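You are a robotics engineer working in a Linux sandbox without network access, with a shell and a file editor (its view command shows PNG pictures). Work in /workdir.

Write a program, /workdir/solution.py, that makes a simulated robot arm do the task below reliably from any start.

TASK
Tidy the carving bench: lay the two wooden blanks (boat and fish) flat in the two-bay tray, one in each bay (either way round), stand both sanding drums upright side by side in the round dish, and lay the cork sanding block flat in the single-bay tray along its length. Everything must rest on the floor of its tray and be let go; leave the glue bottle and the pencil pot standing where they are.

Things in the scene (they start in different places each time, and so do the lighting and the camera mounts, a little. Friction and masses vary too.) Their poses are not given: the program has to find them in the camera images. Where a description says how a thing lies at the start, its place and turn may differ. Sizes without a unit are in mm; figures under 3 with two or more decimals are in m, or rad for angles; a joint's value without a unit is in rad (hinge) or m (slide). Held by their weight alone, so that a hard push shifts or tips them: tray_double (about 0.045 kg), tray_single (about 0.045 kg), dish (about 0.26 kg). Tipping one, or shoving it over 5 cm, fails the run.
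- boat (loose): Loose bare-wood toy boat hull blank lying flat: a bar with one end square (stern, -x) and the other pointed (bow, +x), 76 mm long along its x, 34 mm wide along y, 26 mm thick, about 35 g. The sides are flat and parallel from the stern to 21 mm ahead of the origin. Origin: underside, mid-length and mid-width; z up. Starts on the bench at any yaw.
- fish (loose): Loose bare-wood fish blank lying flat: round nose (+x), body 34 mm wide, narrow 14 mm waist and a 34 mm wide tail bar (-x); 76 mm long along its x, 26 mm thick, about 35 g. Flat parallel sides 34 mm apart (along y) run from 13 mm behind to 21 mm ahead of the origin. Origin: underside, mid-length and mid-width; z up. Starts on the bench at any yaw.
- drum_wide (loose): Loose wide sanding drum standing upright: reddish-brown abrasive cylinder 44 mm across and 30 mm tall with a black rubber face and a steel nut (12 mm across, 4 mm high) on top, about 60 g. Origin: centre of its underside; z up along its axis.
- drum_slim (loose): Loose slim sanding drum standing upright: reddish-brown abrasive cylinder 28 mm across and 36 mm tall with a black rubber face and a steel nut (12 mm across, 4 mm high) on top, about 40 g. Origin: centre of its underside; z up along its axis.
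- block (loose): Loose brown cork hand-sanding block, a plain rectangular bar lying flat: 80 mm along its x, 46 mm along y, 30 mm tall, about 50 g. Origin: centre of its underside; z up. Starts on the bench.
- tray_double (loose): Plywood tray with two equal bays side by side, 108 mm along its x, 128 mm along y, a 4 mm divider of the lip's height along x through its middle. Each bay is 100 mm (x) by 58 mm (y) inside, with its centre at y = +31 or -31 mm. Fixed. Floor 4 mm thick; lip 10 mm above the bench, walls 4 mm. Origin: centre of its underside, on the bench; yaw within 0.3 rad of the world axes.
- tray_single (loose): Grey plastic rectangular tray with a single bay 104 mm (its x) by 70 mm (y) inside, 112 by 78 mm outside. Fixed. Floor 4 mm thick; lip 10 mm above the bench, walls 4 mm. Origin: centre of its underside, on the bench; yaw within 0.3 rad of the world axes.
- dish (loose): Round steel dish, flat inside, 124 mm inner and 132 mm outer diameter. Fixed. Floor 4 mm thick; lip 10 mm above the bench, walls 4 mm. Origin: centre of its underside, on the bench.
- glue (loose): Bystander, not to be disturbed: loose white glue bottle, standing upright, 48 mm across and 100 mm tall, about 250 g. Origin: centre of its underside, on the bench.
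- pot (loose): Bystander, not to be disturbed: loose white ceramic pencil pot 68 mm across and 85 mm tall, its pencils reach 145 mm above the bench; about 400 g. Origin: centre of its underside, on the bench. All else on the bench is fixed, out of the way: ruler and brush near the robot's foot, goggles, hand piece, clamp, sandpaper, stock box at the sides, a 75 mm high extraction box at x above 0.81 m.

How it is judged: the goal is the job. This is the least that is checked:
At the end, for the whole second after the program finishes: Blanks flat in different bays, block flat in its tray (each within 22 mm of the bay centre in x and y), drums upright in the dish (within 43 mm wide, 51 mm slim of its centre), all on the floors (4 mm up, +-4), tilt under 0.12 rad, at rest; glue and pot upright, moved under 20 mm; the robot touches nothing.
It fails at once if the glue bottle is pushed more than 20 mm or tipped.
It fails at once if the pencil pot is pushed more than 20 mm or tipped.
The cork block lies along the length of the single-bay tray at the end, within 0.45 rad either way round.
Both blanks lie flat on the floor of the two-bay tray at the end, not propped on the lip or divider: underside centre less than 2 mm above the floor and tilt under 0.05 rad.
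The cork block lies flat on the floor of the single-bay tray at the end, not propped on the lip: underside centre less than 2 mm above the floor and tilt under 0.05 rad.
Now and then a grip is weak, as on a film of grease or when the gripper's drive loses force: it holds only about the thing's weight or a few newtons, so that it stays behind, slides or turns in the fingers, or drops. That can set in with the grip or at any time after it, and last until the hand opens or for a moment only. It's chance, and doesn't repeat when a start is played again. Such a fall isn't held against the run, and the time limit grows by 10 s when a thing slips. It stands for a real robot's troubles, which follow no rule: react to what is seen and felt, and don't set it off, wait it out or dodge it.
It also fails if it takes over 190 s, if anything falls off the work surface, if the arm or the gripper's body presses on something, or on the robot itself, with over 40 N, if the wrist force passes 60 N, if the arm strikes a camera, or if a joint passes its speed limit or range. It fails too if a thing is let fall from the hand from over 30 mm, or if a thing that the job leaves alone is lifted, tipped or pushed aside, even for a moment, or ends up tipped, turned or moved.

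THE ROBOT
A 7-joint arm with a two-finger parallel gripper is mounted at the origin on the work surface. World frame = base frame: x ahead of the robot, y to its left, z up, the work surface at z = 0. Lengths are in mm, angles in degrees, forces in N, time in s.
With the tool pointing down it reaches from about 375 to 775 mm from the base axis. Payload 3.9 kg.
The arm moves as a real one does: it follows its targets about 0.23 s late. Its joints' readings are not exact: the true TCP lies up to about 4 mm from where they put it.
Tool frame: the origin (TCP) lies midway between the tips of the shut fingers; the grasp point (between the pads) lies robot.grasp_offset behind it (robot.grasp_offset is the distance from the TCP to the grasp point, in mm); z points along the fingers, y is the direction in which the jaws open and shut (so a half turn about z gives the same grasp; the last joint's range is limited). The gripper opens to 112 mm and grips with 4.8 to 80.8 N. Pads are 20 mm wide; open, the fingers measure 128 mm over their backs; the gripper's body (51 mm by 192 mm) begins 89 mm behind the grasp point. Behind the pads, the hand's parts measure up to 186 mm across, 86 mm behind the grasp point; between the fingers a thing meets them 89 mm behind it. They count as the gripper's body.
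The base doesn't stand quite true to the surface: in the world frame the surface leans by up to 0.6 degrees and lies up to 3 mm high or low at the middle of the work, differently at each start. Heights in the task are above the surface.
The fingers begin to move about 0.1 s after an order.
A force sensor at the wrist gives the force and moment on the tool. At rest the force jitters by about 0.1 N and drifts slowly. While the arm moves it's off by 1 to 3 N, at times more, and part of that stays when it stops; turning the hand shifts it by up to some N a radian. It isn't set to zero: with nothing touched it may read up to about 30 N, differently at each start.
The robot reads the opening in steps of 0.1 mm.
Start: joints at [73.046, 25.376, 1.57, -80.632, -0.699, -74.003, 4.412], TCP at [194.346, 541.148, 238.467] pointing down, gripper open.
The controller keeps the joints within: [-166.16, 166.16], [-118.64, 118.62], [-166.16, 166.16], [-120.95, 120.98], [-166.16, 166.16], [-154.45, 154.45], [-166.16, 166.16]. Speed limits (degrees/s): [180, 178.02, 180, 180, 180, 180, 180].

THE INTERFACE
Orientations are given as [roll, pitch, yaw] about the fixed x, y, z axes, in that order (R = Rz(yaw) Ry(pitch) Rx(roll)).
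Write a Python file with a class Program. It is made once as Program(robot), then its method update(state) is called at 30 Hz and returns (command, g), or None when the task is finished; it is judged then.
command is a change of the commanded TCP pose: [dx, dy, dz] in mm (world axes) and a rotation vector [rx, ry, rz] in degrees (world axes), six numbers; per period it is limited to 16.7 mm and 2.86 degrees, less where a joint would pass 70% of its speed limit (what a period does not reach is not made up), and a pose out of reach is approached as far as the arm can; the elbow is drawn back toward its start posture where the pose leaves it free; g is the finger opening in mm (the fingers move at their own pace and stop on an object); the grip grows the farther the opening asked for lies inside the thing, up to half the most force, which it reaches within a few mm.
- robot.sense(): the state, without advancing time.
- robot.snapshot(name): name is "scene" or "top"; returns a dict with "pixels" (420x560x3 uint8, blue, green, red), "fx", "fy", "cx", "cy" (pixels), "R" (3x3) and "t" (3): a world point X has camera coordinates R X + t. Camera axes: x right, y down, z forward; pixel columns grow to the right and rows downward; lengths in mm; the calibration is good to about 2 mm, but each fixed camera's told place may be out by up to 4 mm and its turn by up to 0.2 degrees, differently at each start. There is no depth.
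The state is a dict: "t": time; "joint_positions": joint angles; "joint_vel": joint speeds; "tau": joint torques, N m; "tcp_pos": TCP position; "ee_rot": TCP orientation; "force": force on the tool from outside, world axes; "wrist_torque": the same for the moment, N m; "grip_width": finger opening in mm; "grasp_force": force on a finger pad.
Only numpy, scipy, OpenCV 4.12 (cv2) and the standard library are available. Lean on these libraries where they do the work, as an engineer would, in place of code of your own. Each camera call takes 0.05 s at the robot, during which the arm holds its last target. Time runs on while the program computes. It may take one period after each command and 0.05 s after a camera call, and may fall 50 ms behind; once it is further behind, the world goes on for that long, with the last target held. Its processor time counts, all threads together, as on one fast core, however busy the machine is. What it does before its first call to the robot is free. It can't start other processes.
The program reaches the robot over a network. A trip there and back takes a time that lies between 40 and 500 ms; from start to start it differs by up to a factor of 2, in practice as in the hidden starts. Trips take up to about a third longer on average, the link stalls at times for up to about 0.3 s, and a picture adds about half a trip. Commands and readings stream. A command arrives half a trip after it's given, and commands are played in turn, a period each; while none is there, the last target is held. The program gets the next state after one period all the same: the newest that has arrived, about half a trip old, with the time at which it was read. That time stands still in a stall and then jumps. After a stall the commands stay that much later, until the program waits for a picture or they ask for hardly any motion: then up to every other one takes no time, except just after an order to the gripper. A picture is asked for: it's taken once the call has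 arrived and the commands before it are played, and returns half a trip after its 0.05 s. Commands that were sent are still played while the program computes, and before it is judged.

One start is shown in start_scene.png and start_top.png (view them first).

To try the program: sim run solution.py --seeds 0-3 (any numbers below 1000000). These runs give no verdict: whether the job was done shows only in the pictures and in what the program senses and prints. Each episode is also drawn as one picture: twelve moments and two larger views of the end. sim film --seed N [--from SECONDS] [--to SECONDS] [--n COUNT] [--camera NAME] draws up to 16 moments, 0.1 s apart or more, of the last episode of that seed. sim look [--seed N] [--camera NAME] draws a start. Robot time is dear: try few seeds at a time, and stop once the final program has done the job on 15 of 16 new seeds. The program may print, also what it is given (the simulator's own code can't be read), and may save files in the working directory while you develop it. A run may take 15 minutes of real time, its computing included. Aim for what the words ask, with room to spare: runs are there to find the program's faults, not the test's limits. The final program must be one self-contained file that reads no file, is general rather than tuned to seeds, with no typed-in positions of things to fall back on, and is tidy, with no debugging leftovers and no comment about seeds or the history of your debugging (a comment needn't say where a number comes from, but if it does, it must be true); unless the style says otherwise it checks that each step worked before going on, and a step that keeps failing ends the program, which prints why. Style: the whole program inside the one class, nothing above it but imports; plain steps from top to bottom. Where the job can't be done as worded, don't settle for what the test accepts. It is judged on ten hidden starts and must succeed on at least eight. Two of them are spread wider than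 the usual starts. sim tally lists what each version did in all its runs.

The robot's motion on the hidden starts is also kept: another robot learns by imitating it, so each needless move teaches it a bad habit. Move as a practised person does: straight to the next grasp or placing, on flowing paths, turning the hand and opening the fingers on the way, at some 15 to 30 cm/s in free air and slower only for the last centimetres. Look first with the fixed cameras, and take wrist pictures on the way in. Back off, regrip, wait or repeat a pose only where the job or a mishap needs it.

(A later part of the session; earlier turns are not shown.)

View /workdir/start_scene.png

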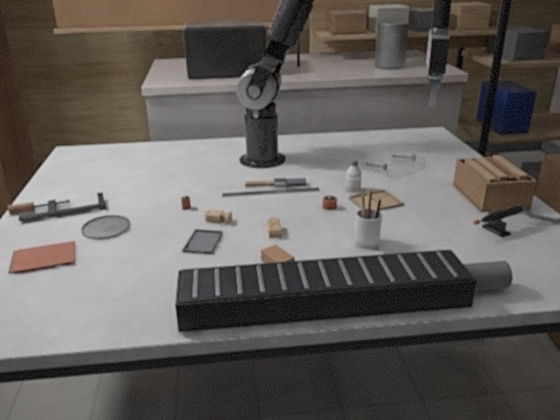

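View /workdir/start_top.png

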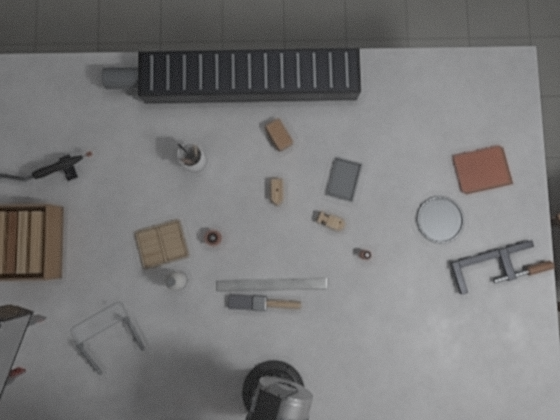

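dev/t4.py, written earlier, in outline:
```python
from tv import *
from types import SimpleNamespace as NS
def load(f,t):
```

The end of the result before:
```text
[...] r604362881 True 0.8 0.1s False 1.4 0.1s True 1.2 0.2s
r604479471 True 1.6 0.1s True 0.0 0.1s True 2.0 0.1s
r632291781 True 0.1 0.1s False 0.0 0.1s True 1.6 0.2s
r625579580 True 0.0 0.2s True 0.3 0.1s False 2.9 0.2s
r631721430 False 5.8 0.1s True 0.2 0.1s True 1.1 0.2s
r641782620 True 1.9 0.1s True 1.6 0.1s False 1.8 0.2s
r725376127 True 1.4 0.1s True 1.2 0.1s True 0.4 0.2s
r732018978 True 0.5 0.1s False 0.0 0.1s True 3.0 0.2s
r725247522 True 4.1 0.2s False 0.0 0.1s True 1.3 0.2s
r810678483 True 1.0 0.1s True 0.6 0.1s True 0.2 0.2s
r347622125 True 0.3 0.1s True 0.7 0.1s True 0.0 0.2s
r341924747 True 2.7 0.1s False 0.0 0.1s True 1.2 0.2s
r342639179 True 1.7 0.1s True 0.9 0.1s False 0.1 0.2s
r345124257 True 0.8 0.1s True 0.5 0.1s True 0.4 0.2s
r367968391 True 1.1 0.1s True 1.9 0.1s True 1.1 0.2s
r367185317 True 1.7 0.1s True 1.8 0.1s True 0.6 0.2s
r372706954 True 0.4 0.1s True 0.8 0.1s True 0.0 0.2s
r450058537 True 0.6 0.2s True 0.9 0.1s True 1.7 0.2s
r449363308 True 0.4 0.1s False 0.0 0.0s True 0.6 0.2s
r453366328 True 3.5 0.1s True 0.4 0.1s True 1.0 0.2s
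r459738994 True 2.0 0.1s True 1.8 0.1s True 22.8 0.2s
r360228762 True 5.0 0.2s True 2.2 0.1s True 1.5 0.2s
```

```bash
cd /workdir; grep -n -i -E 'dbg|seed|self\.mm|pickle|open\(' solution.py; sim run solution.py --seeds 500-515 | sed 's/(forces smoothed[^)]*)//' | grep -v printed: | tee dev/final.log | grep -v drawn
cat > dev/ends.py <<'E'
import re,cv2,numpy as np,sys
T=[]
for s,f in re.findall(r'seed (\d+) drawn, picture: (\S+)',open(sys.argv[1]).read()):
    im=cv2.imread(f)[675:]; t=cv2.resize(np.hstack([im[105:275,70:510],im[150:320,660:1100]]),None,fx=2.2,fy=2.2,interpolation=2); t=cv2.convertScaleAbs(t,alpha=1.25); cv2.putText(t,s,(5,20),0,.7,(0,255,255),2); T.append(t)
for k in range(0,len(T),4): cv2.imwrite(f'/workdir/pics/e{k//4}.png',np.vstack(T[k:k+4]))
E
python3 dev/ends.py dev/final.log
```

View /workdir/pics/e0.png

View /workdir/pics/e1.png

View /workdir/pics/e2.png

View /workdir/pics/e3.png

```text
seed 500: ran (44.21 s, 1.88 s of it while the program computed)
  peaks : {'wrist_N': 30.09, 'joint_speed': 0.38}
    The bench is tidy.
seed 501: ran (38.94 s, 1.84 s of it while the program computed)
  peaks : {'wrist_N': 25.49, 'joint_speed': 0.45}
    The bench is tidy.
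seed 502: ran (41.98 s, 2.2 s of it while the program computed)
  peaks : {'wrist_N': 27.33, 'joint_speed': 0.35}
    The bench is tidy.
seed 503: ran (41.82 s, 2.18 s of it while the program computed)
  peaks : {'wrist_N': 29.14, 'joint_speed': 0.29}
    The bench is tidy.
seed 504: ran (37.64 s, 2.24 s of it while the program computed)
  peaks : {'wrist_N': 32.13, 'joint_speed': 0.36}
    The bench is tidy.
seed 505: ran (43.69 s, 1.98 s of it while the program computed)
  peaks : {'wrist_N': 23.15, 'joint_speed': 0.44}
    The bench is tidy.
seed 506: ran (46.24 s, 2.09 s of it while the program computed)
  peaks : {'wrist_N': 24.25, 'joint_speed': 0.42}
    The bench is tidy.
seed 507: ran (45.28 s, 1.98 s of it while the program computed)
  peaks : {'wrist_N': 27.68, 'joint_speed': 0.43}
    The bench is tidy.
seed 508: ran (40.39 s, 2.13 s of it while the program computed)
  peaks : {'wrist_N': 26.31, 'joint_speed': 0.41}
    The bench is tidy.
seed 509: ran (42.98 s, 2.0 s of it while the program computed)
  peaks : {'wrist_N': 37.81, 'joint_speed': 0.44}
    The bench is tidy.
seed 510: ran (36.64 s, 2.14 s of it while the program computed)
  peaks : {'wrist_N': 30.13, 'joint_speed': 0.45}
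    The bench is tidy.
seed 511: ran (46.68 s, 1.93 s of it while the program computed)
  peaks : {'wrist_N': 29.11, 'joint_speed': 0.36}
    The bench is tidy.
seed 512: ran (39.14 s, 2.22 s of it while the program computed)
  peaks : {'wrist_N': 24.77, 'joint_speed': 0.4}
    The bench is tidy.
seed 513: ran (43.22 s, 2.04 s of it while the program computed)
  peaks : {'wrist_N': 27.81, 'joint_speed': 0.29}
    The bench is tidy.
seed 514: ran (37.34 s, 1.98 s of it while the program computed)
  peaks : {'wrist_N': 29.15, 'joint_speed': 0.47}
    The bench is tidy.
seed 515: ran (44.68 s, 2.03 s of it while the program computed)
  peaks : {'wrist_N': 19.12, 'joint_speed': 0.29}
    The bench is tidy.
16 run
```

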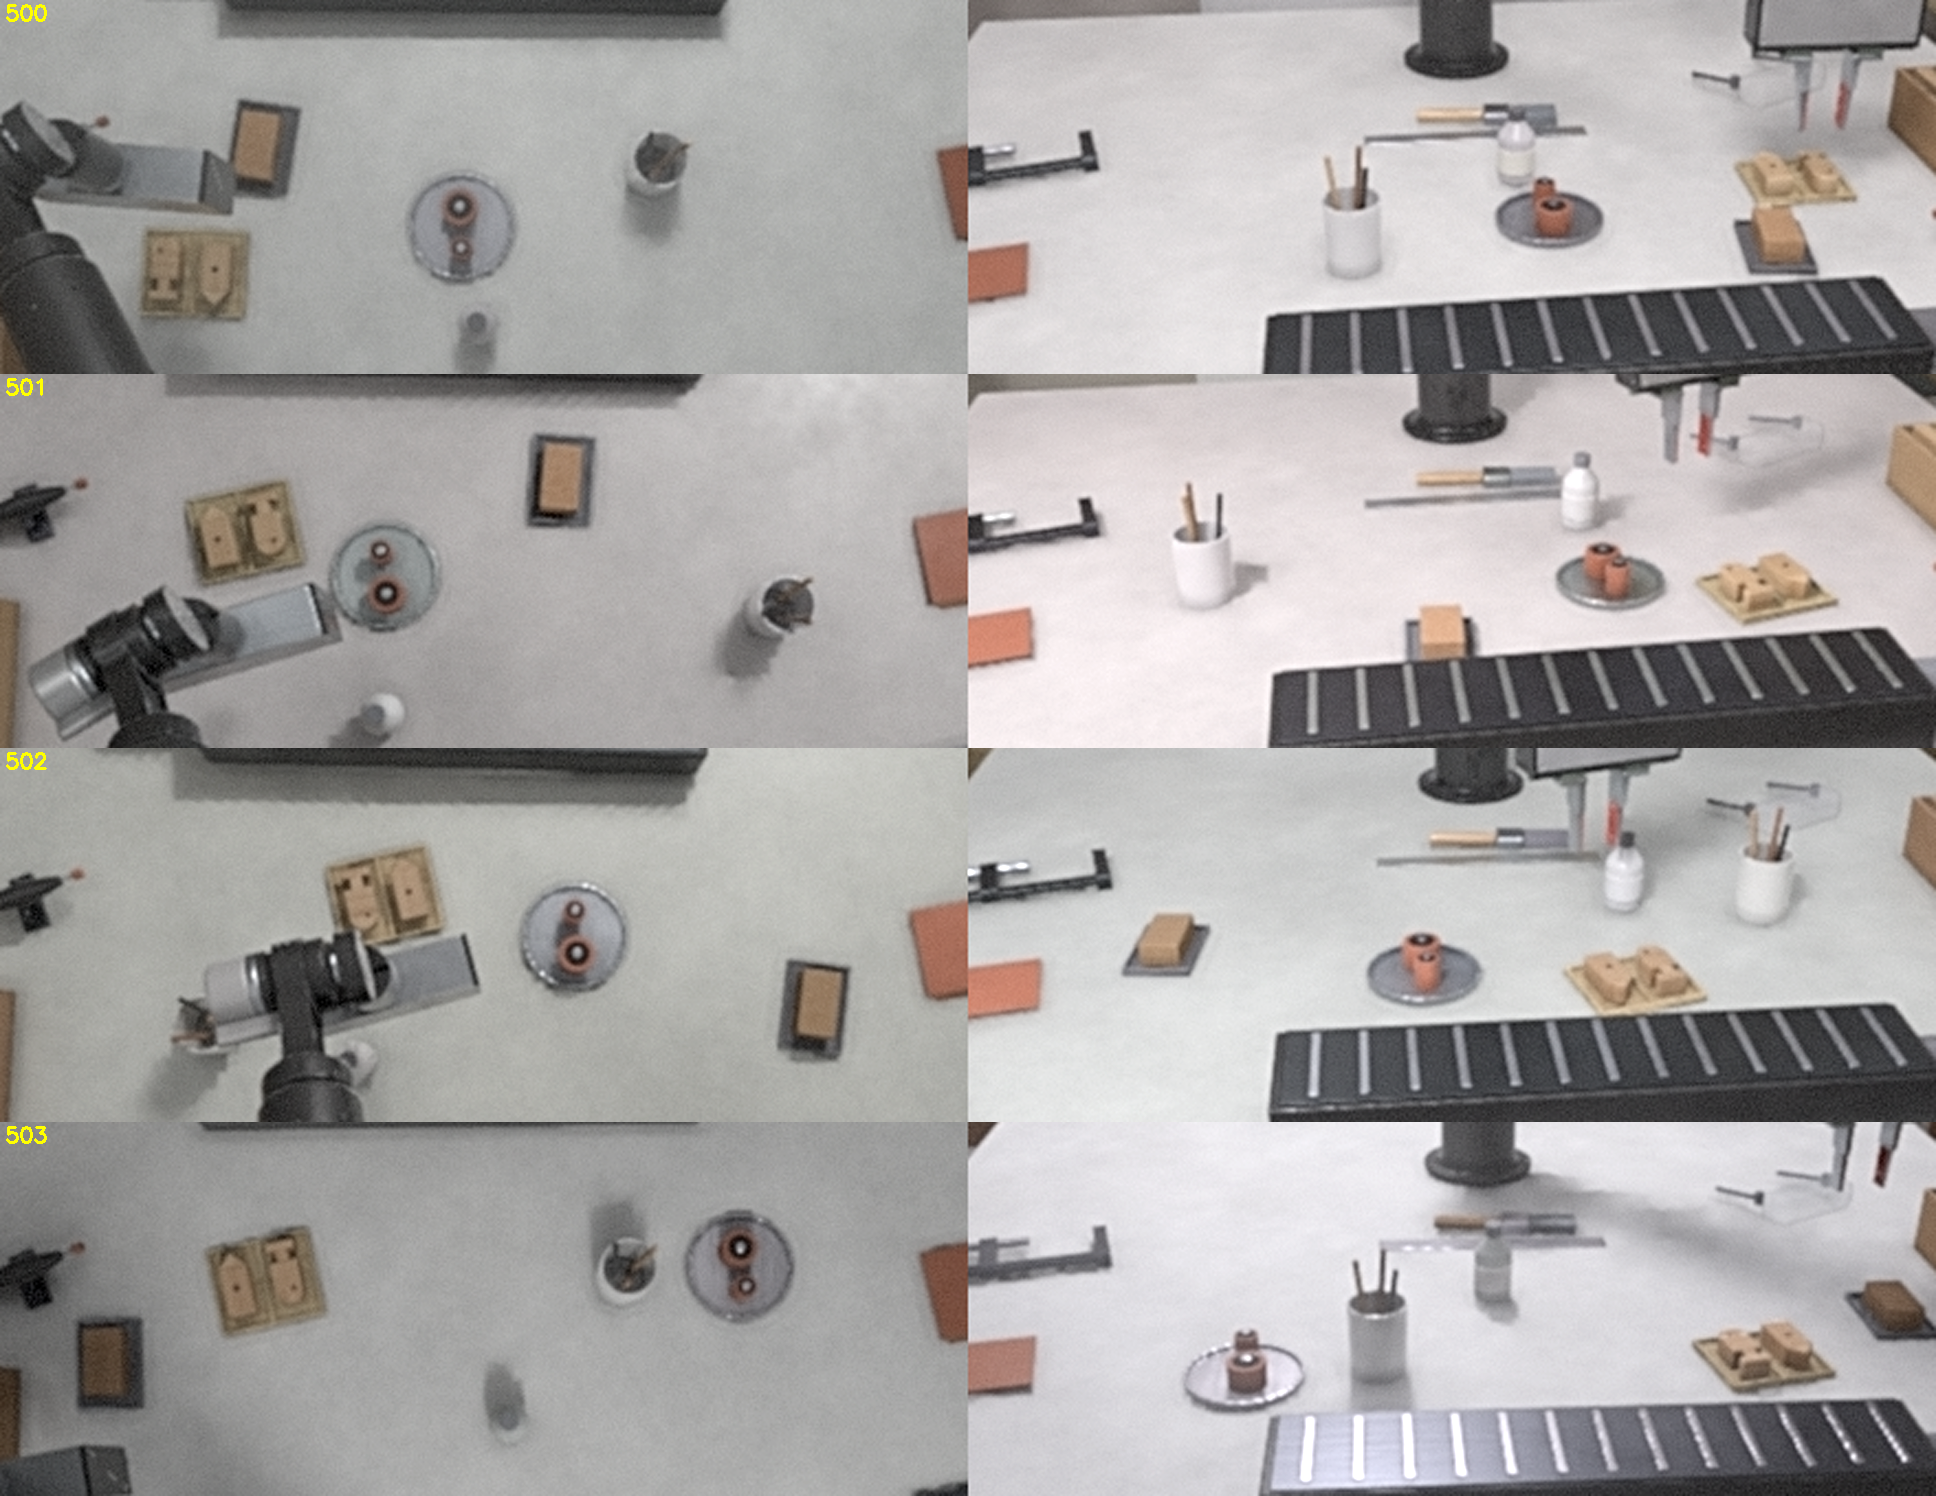

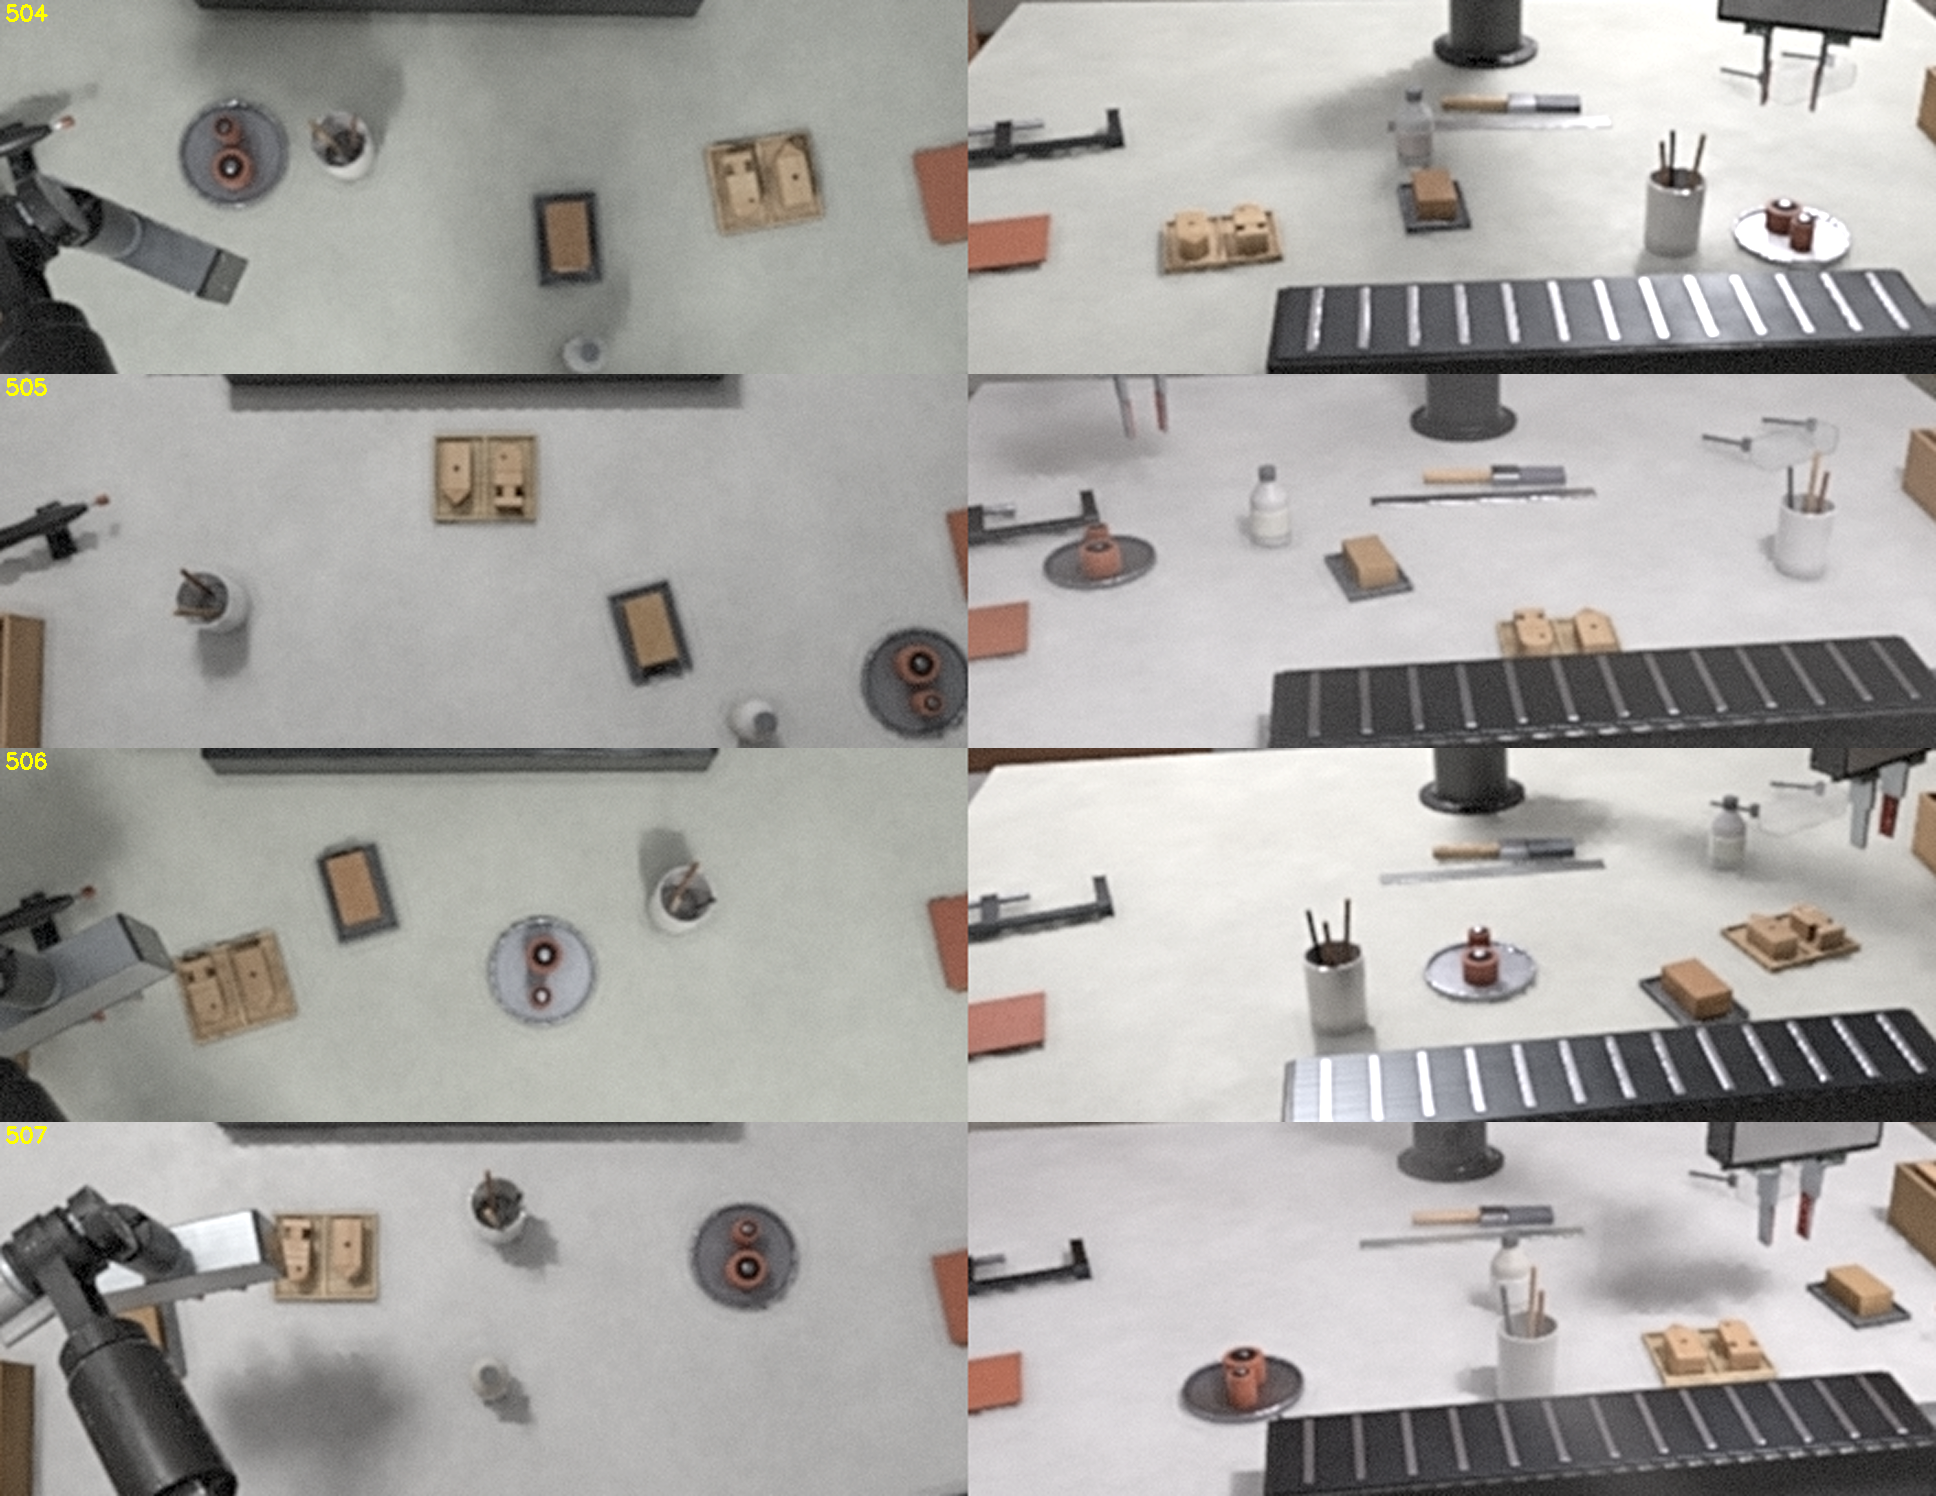

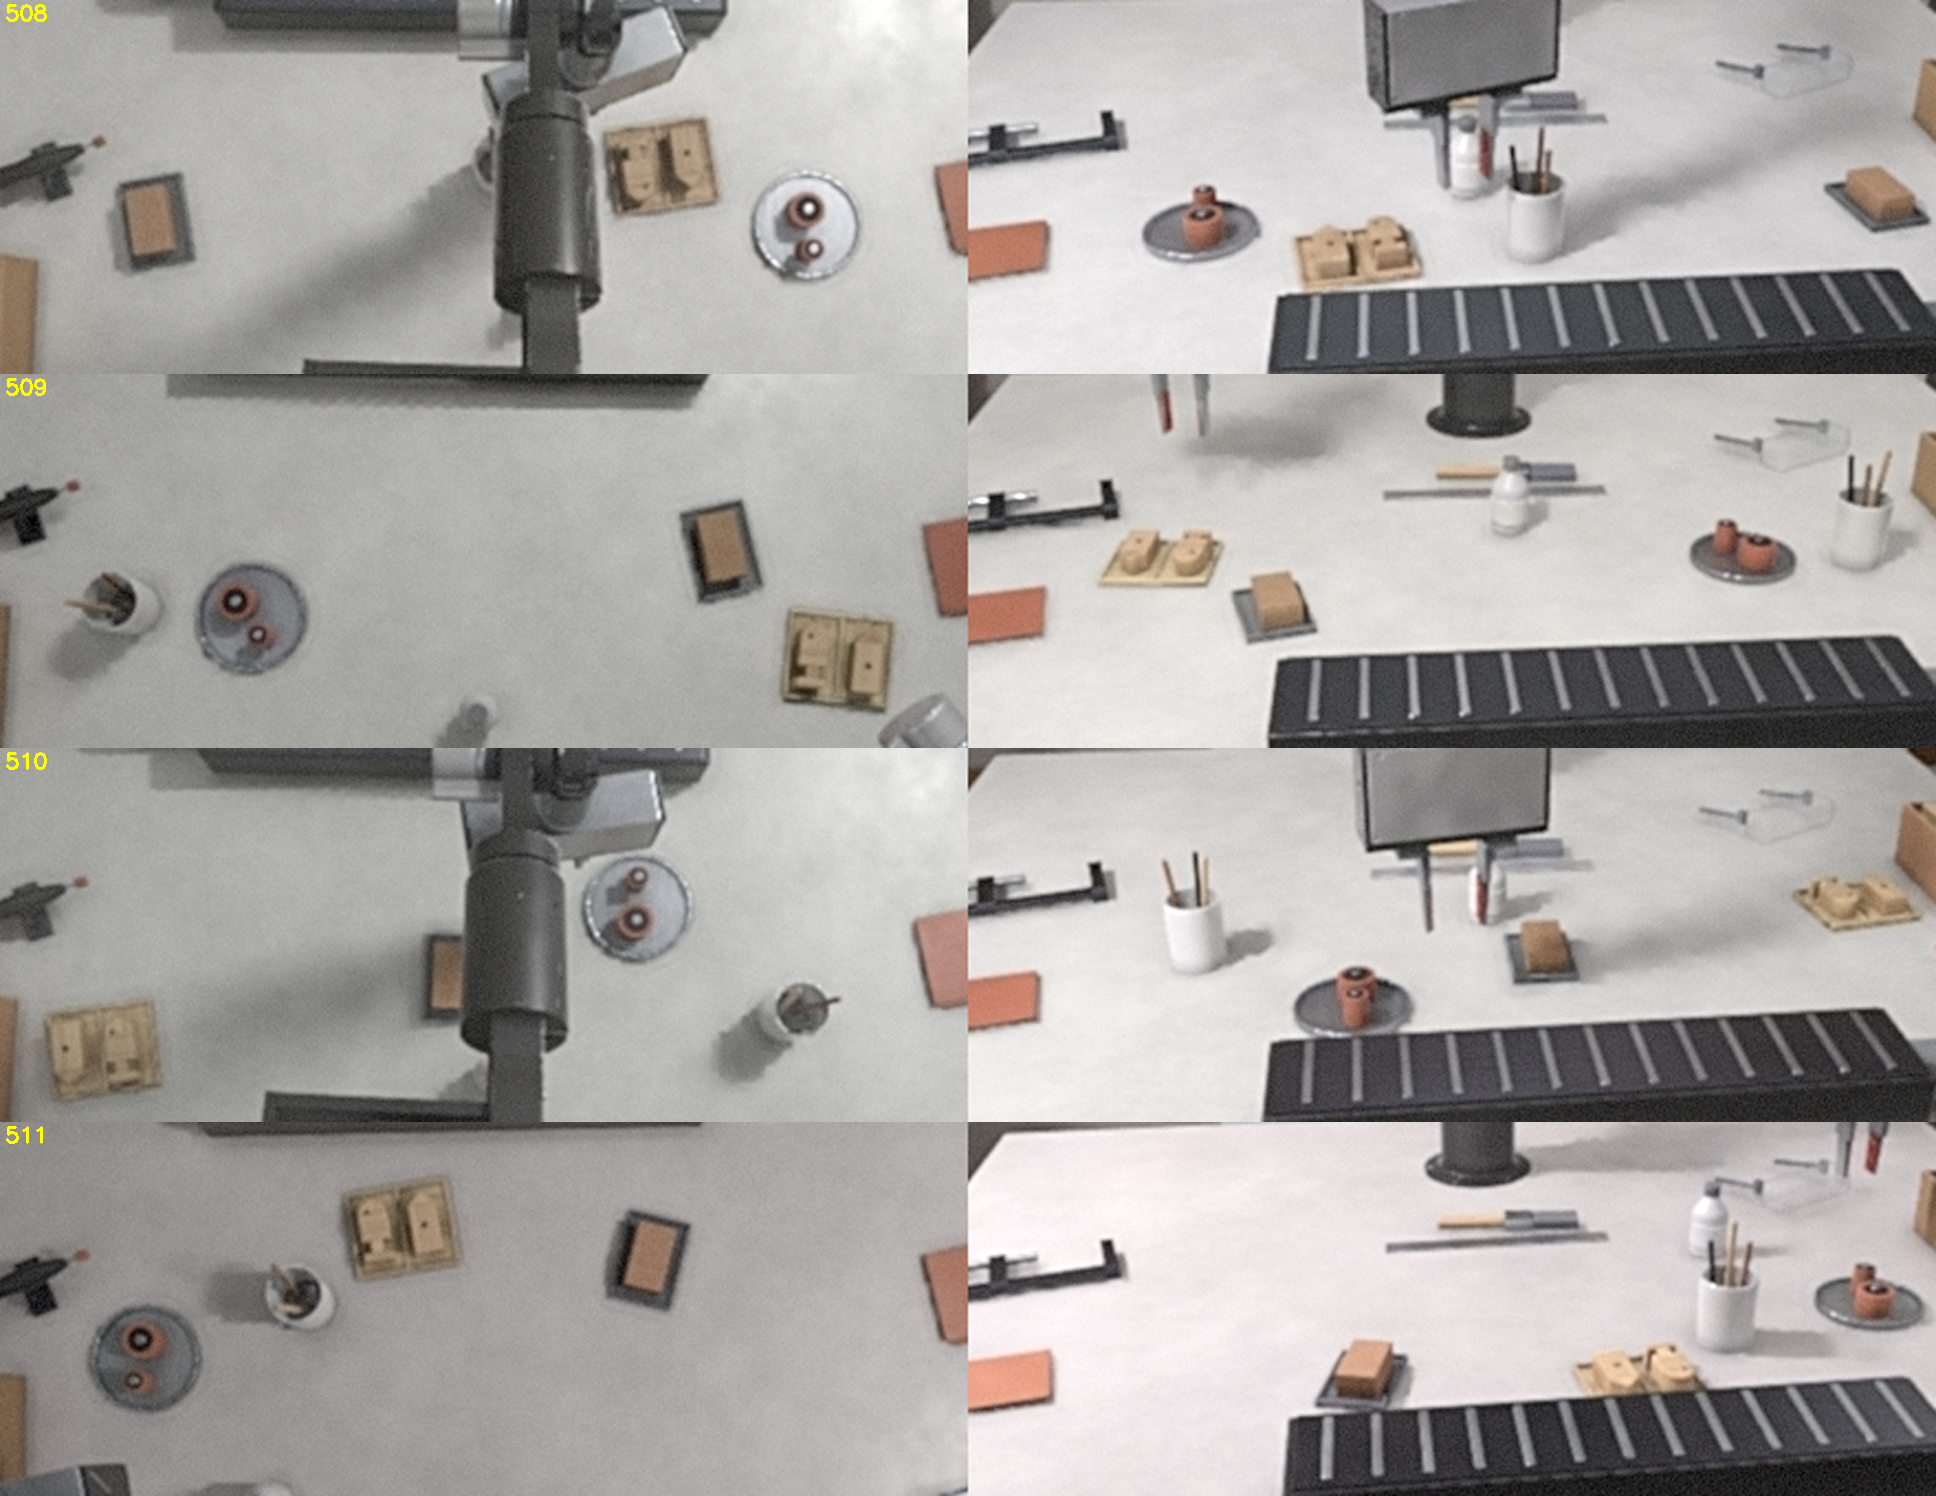

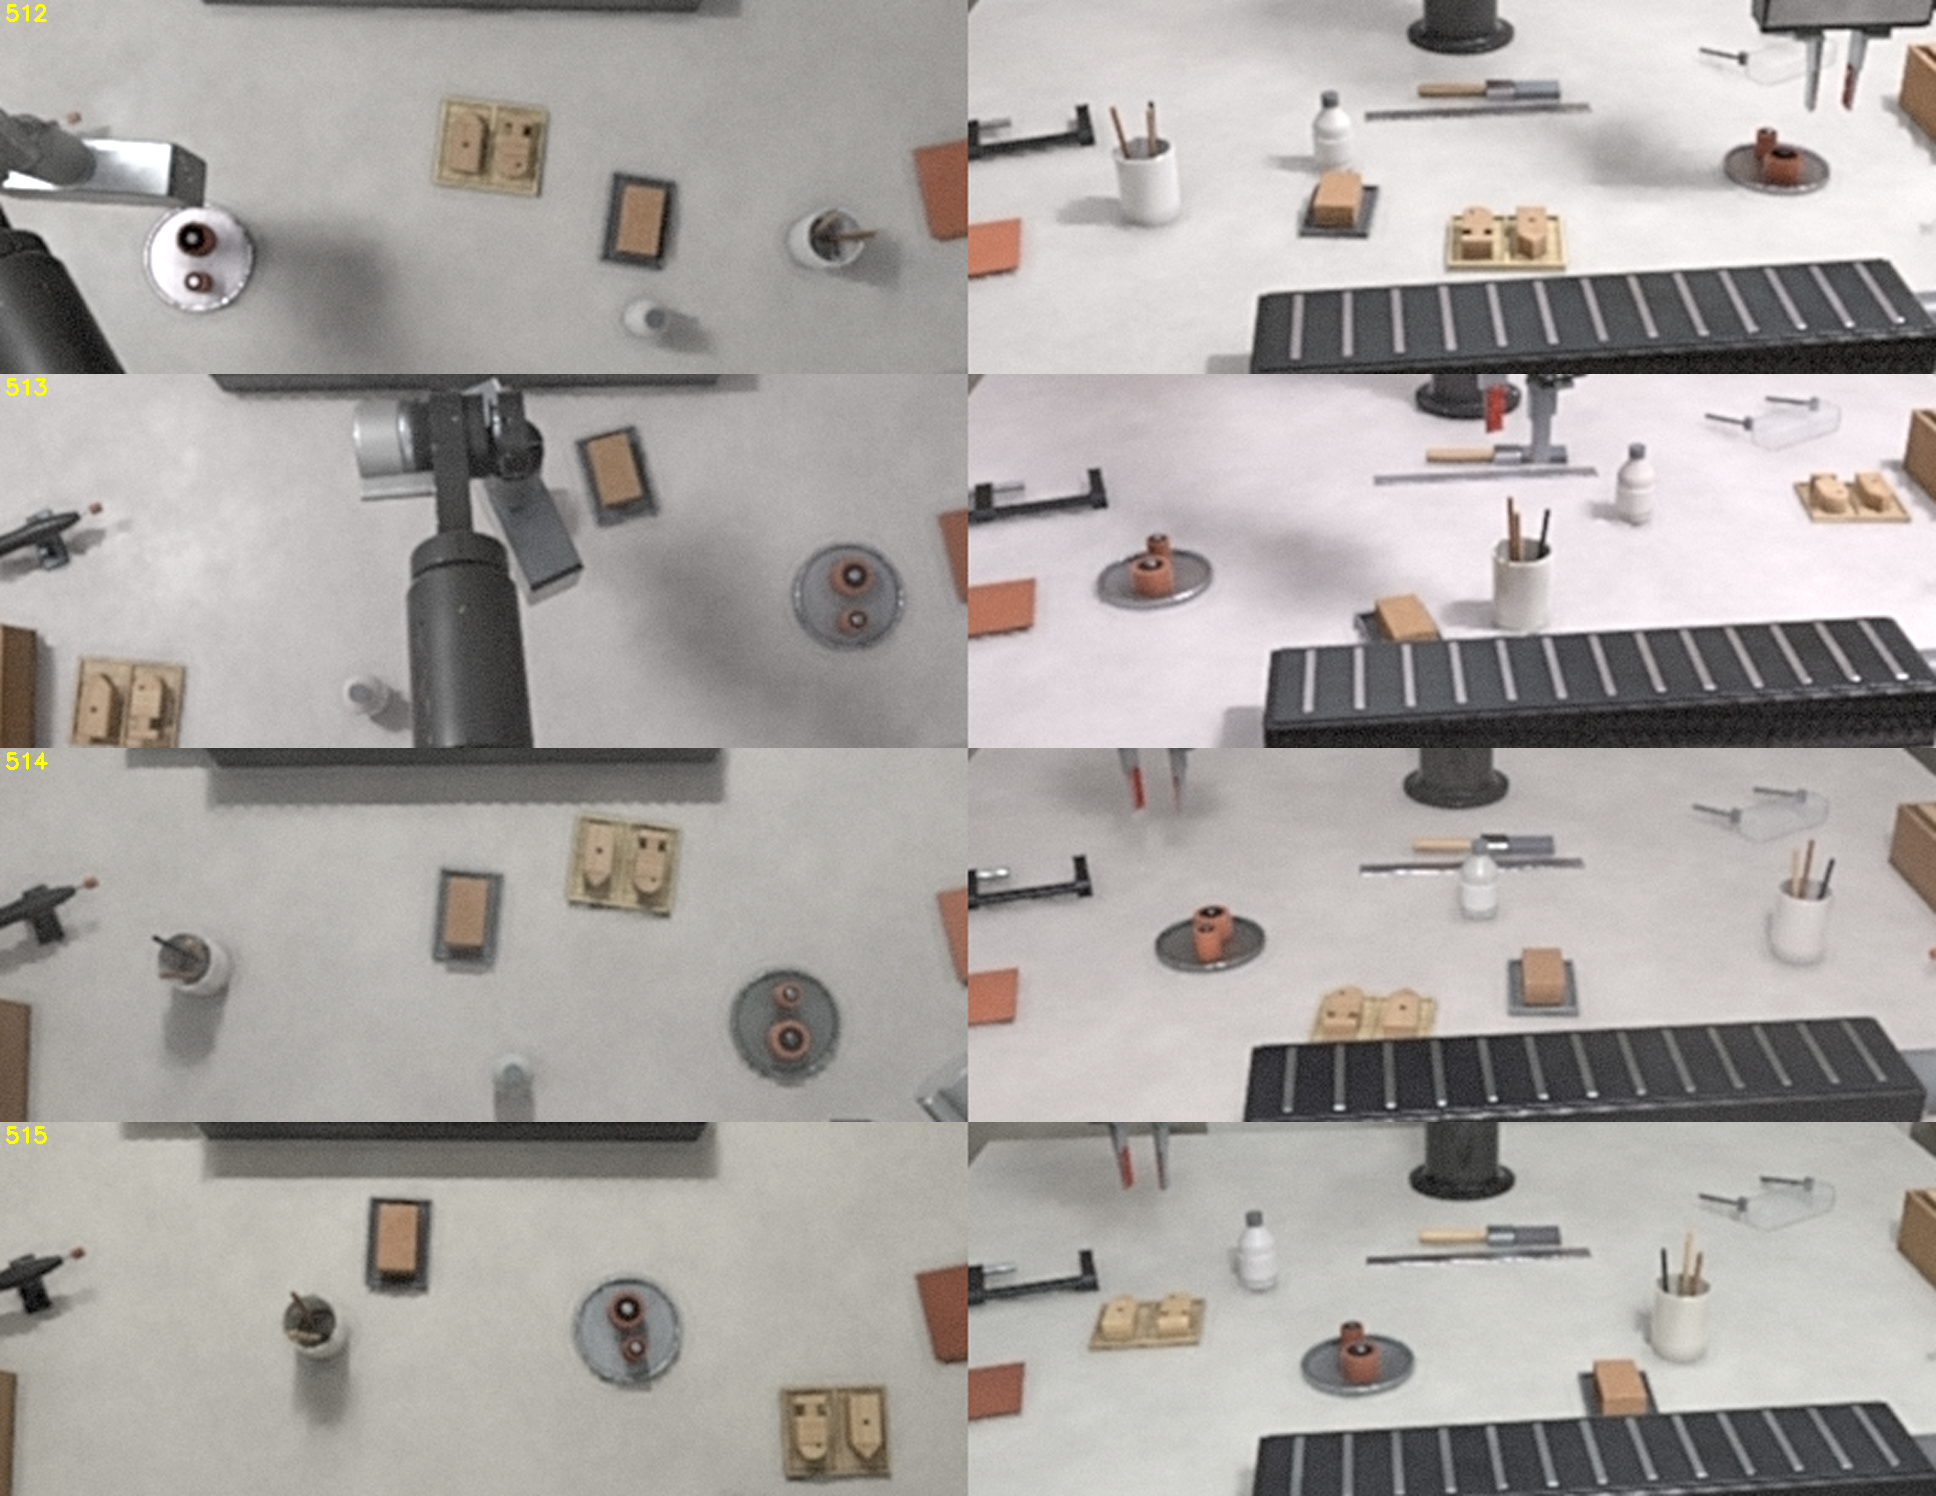

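```bash
cd /workdir; cat > dev/t12.py <<'E'
from t4 import *
for f,t,n in [('r459738994',14.6,'drum_slim'),('r725376127',57.8,'drum_slim'),('r732018978',54.7,'fish'),('r732018978',65,'block'),('r450058537',27.9,'fish'),('r167815378',13.1,'drum_slim')]:
    p,V=load(f,t); L=pickle.load(open(f'/workdir/data/{f}.pkl','rb'))['log']; e=min(L,key=lambda e:abs(e[1]['t']-t)); p.state,p.target,p.opening=e[1],e[2].copy(),e[3]; p.look=lambda c:p.views[c]; b=dict(p.poses)
    list(p.find_again(n)); p.plan(n); print(f,n,p.poses[n][0],'upright',p.is_upright(n),'astray',p.astray,'tray shifts',[round(float(np.linalg.norm(b[k][0]-p.poses[k][0]))) for k in p.TRAYS])
E
python3 dev/t12.py; sim tally | cut -c1-220
```

```text
r459738994 drum_slim [599.69  -0.12  14.88] upright False astray ['boat'] tray shifts [0, 0, 22]
r725376127 drum_slim [ 444.93 -386.89   17.72] upright True astray [] tray shifts [0, 0, 0]
r732018978 fish [ 447.65 -468.48   16.52] upright True astray [] tray shifts [0, 0, 0]
r732018978 block [544.78 401.19  21.47] upright True astray [] tray shifts [0, 0, 0]
r450058537 fish [ 469.78 -199.31   12.41] upright True astray [] tray shifts [0, 0, 0]
r167815378 drum_slim [386.13 327.76  21.56] upright True astray ['fish'] tray shifts [0, 0, 0]
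versions 1-2: 24 runs
version 3, dev/mv.py: 1 runs, on seeds 0; peak wrist force 2 N, highest fall 0 mm, largest shift of a thing to be left alone 0 mm
version 4, dev/logged.py: 4 runs, on seeds 0-3; peak wrist force 61 N, highest fall 2 mm, largest shift of a thing to be left alone 0 mm
version 5, dev/logged.py: 4 runs, on seeds 0-3; peak wrist force 36 N, highest fall 0 mm, largest shift of a thing to be left alone 0 mm
version 6, dev/logged.py: 2 runs, on seeds 4-5; peak wrist force 38 N, highest fall 0 mm, largest shift of a thing to be left alone 0 mm
version 7, dev/logged.py: 2 runs, on seeds 6,16; peak wrist force 59 N, highest fall 1 mm, largest shift of a thing to be left alone 0 mm
version 8, dev/logged.py: 8 runs, on seeds 7-14; peak wrist force 23 N, highest fall 0 mm, largest shift of a thing to be left alone 0 mm
version 9, dev/logged.py: 3 runs, on seeds 17,19,22; peak wrist force 27 N, highest fall 1 mm, largest shift of a thing to be left alone 0 mm
version 10, dev/logged.py: 2 runs, on seeds 6,23; peak wrist force 27 N, highest fall 0 mm, largest shift of a thing to be left alone 0 mm
version 11, dev/logged.py: 8 runs, on seeds 100-107; peak wrist force 33 N, highest fall 0 mm, largest shift of a thing to be left alone 0 mm
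version 12, dev/cap.py: 57 runs, on seeds 24-79,103; peak wrist force 0 N, highest fall 0 mm, largest shift of a thing to be left alone 0 mm
version 13, dev/logged.py: 4 runs, on seeds 30,38,57,103; peak wrist force 37 N, highest fall 14 mm, largest shift of a thing to be left alone 0 mm
version 14, solution.py as it stands: 16 runs, on seeds 500-515; peak wrist force 38 N, highest fall 0 mm, largest shift of a thing to be left alone 0 mm
```

```bash
cd /workdir/dev; python3 -c "
from t4 import *
for f,t,n in [('r459738994',14.6,'boat'),('r167815378',13.1,'fish')]:
    p,V=load(f,t); print(n,'share visible in the saved picture',p.window(V[0],n,p.poses[n]).seen)"
```

```text
boat share visible in the saved picture 0.0
fish share visible in the saved picture 0.05128205128205128
```

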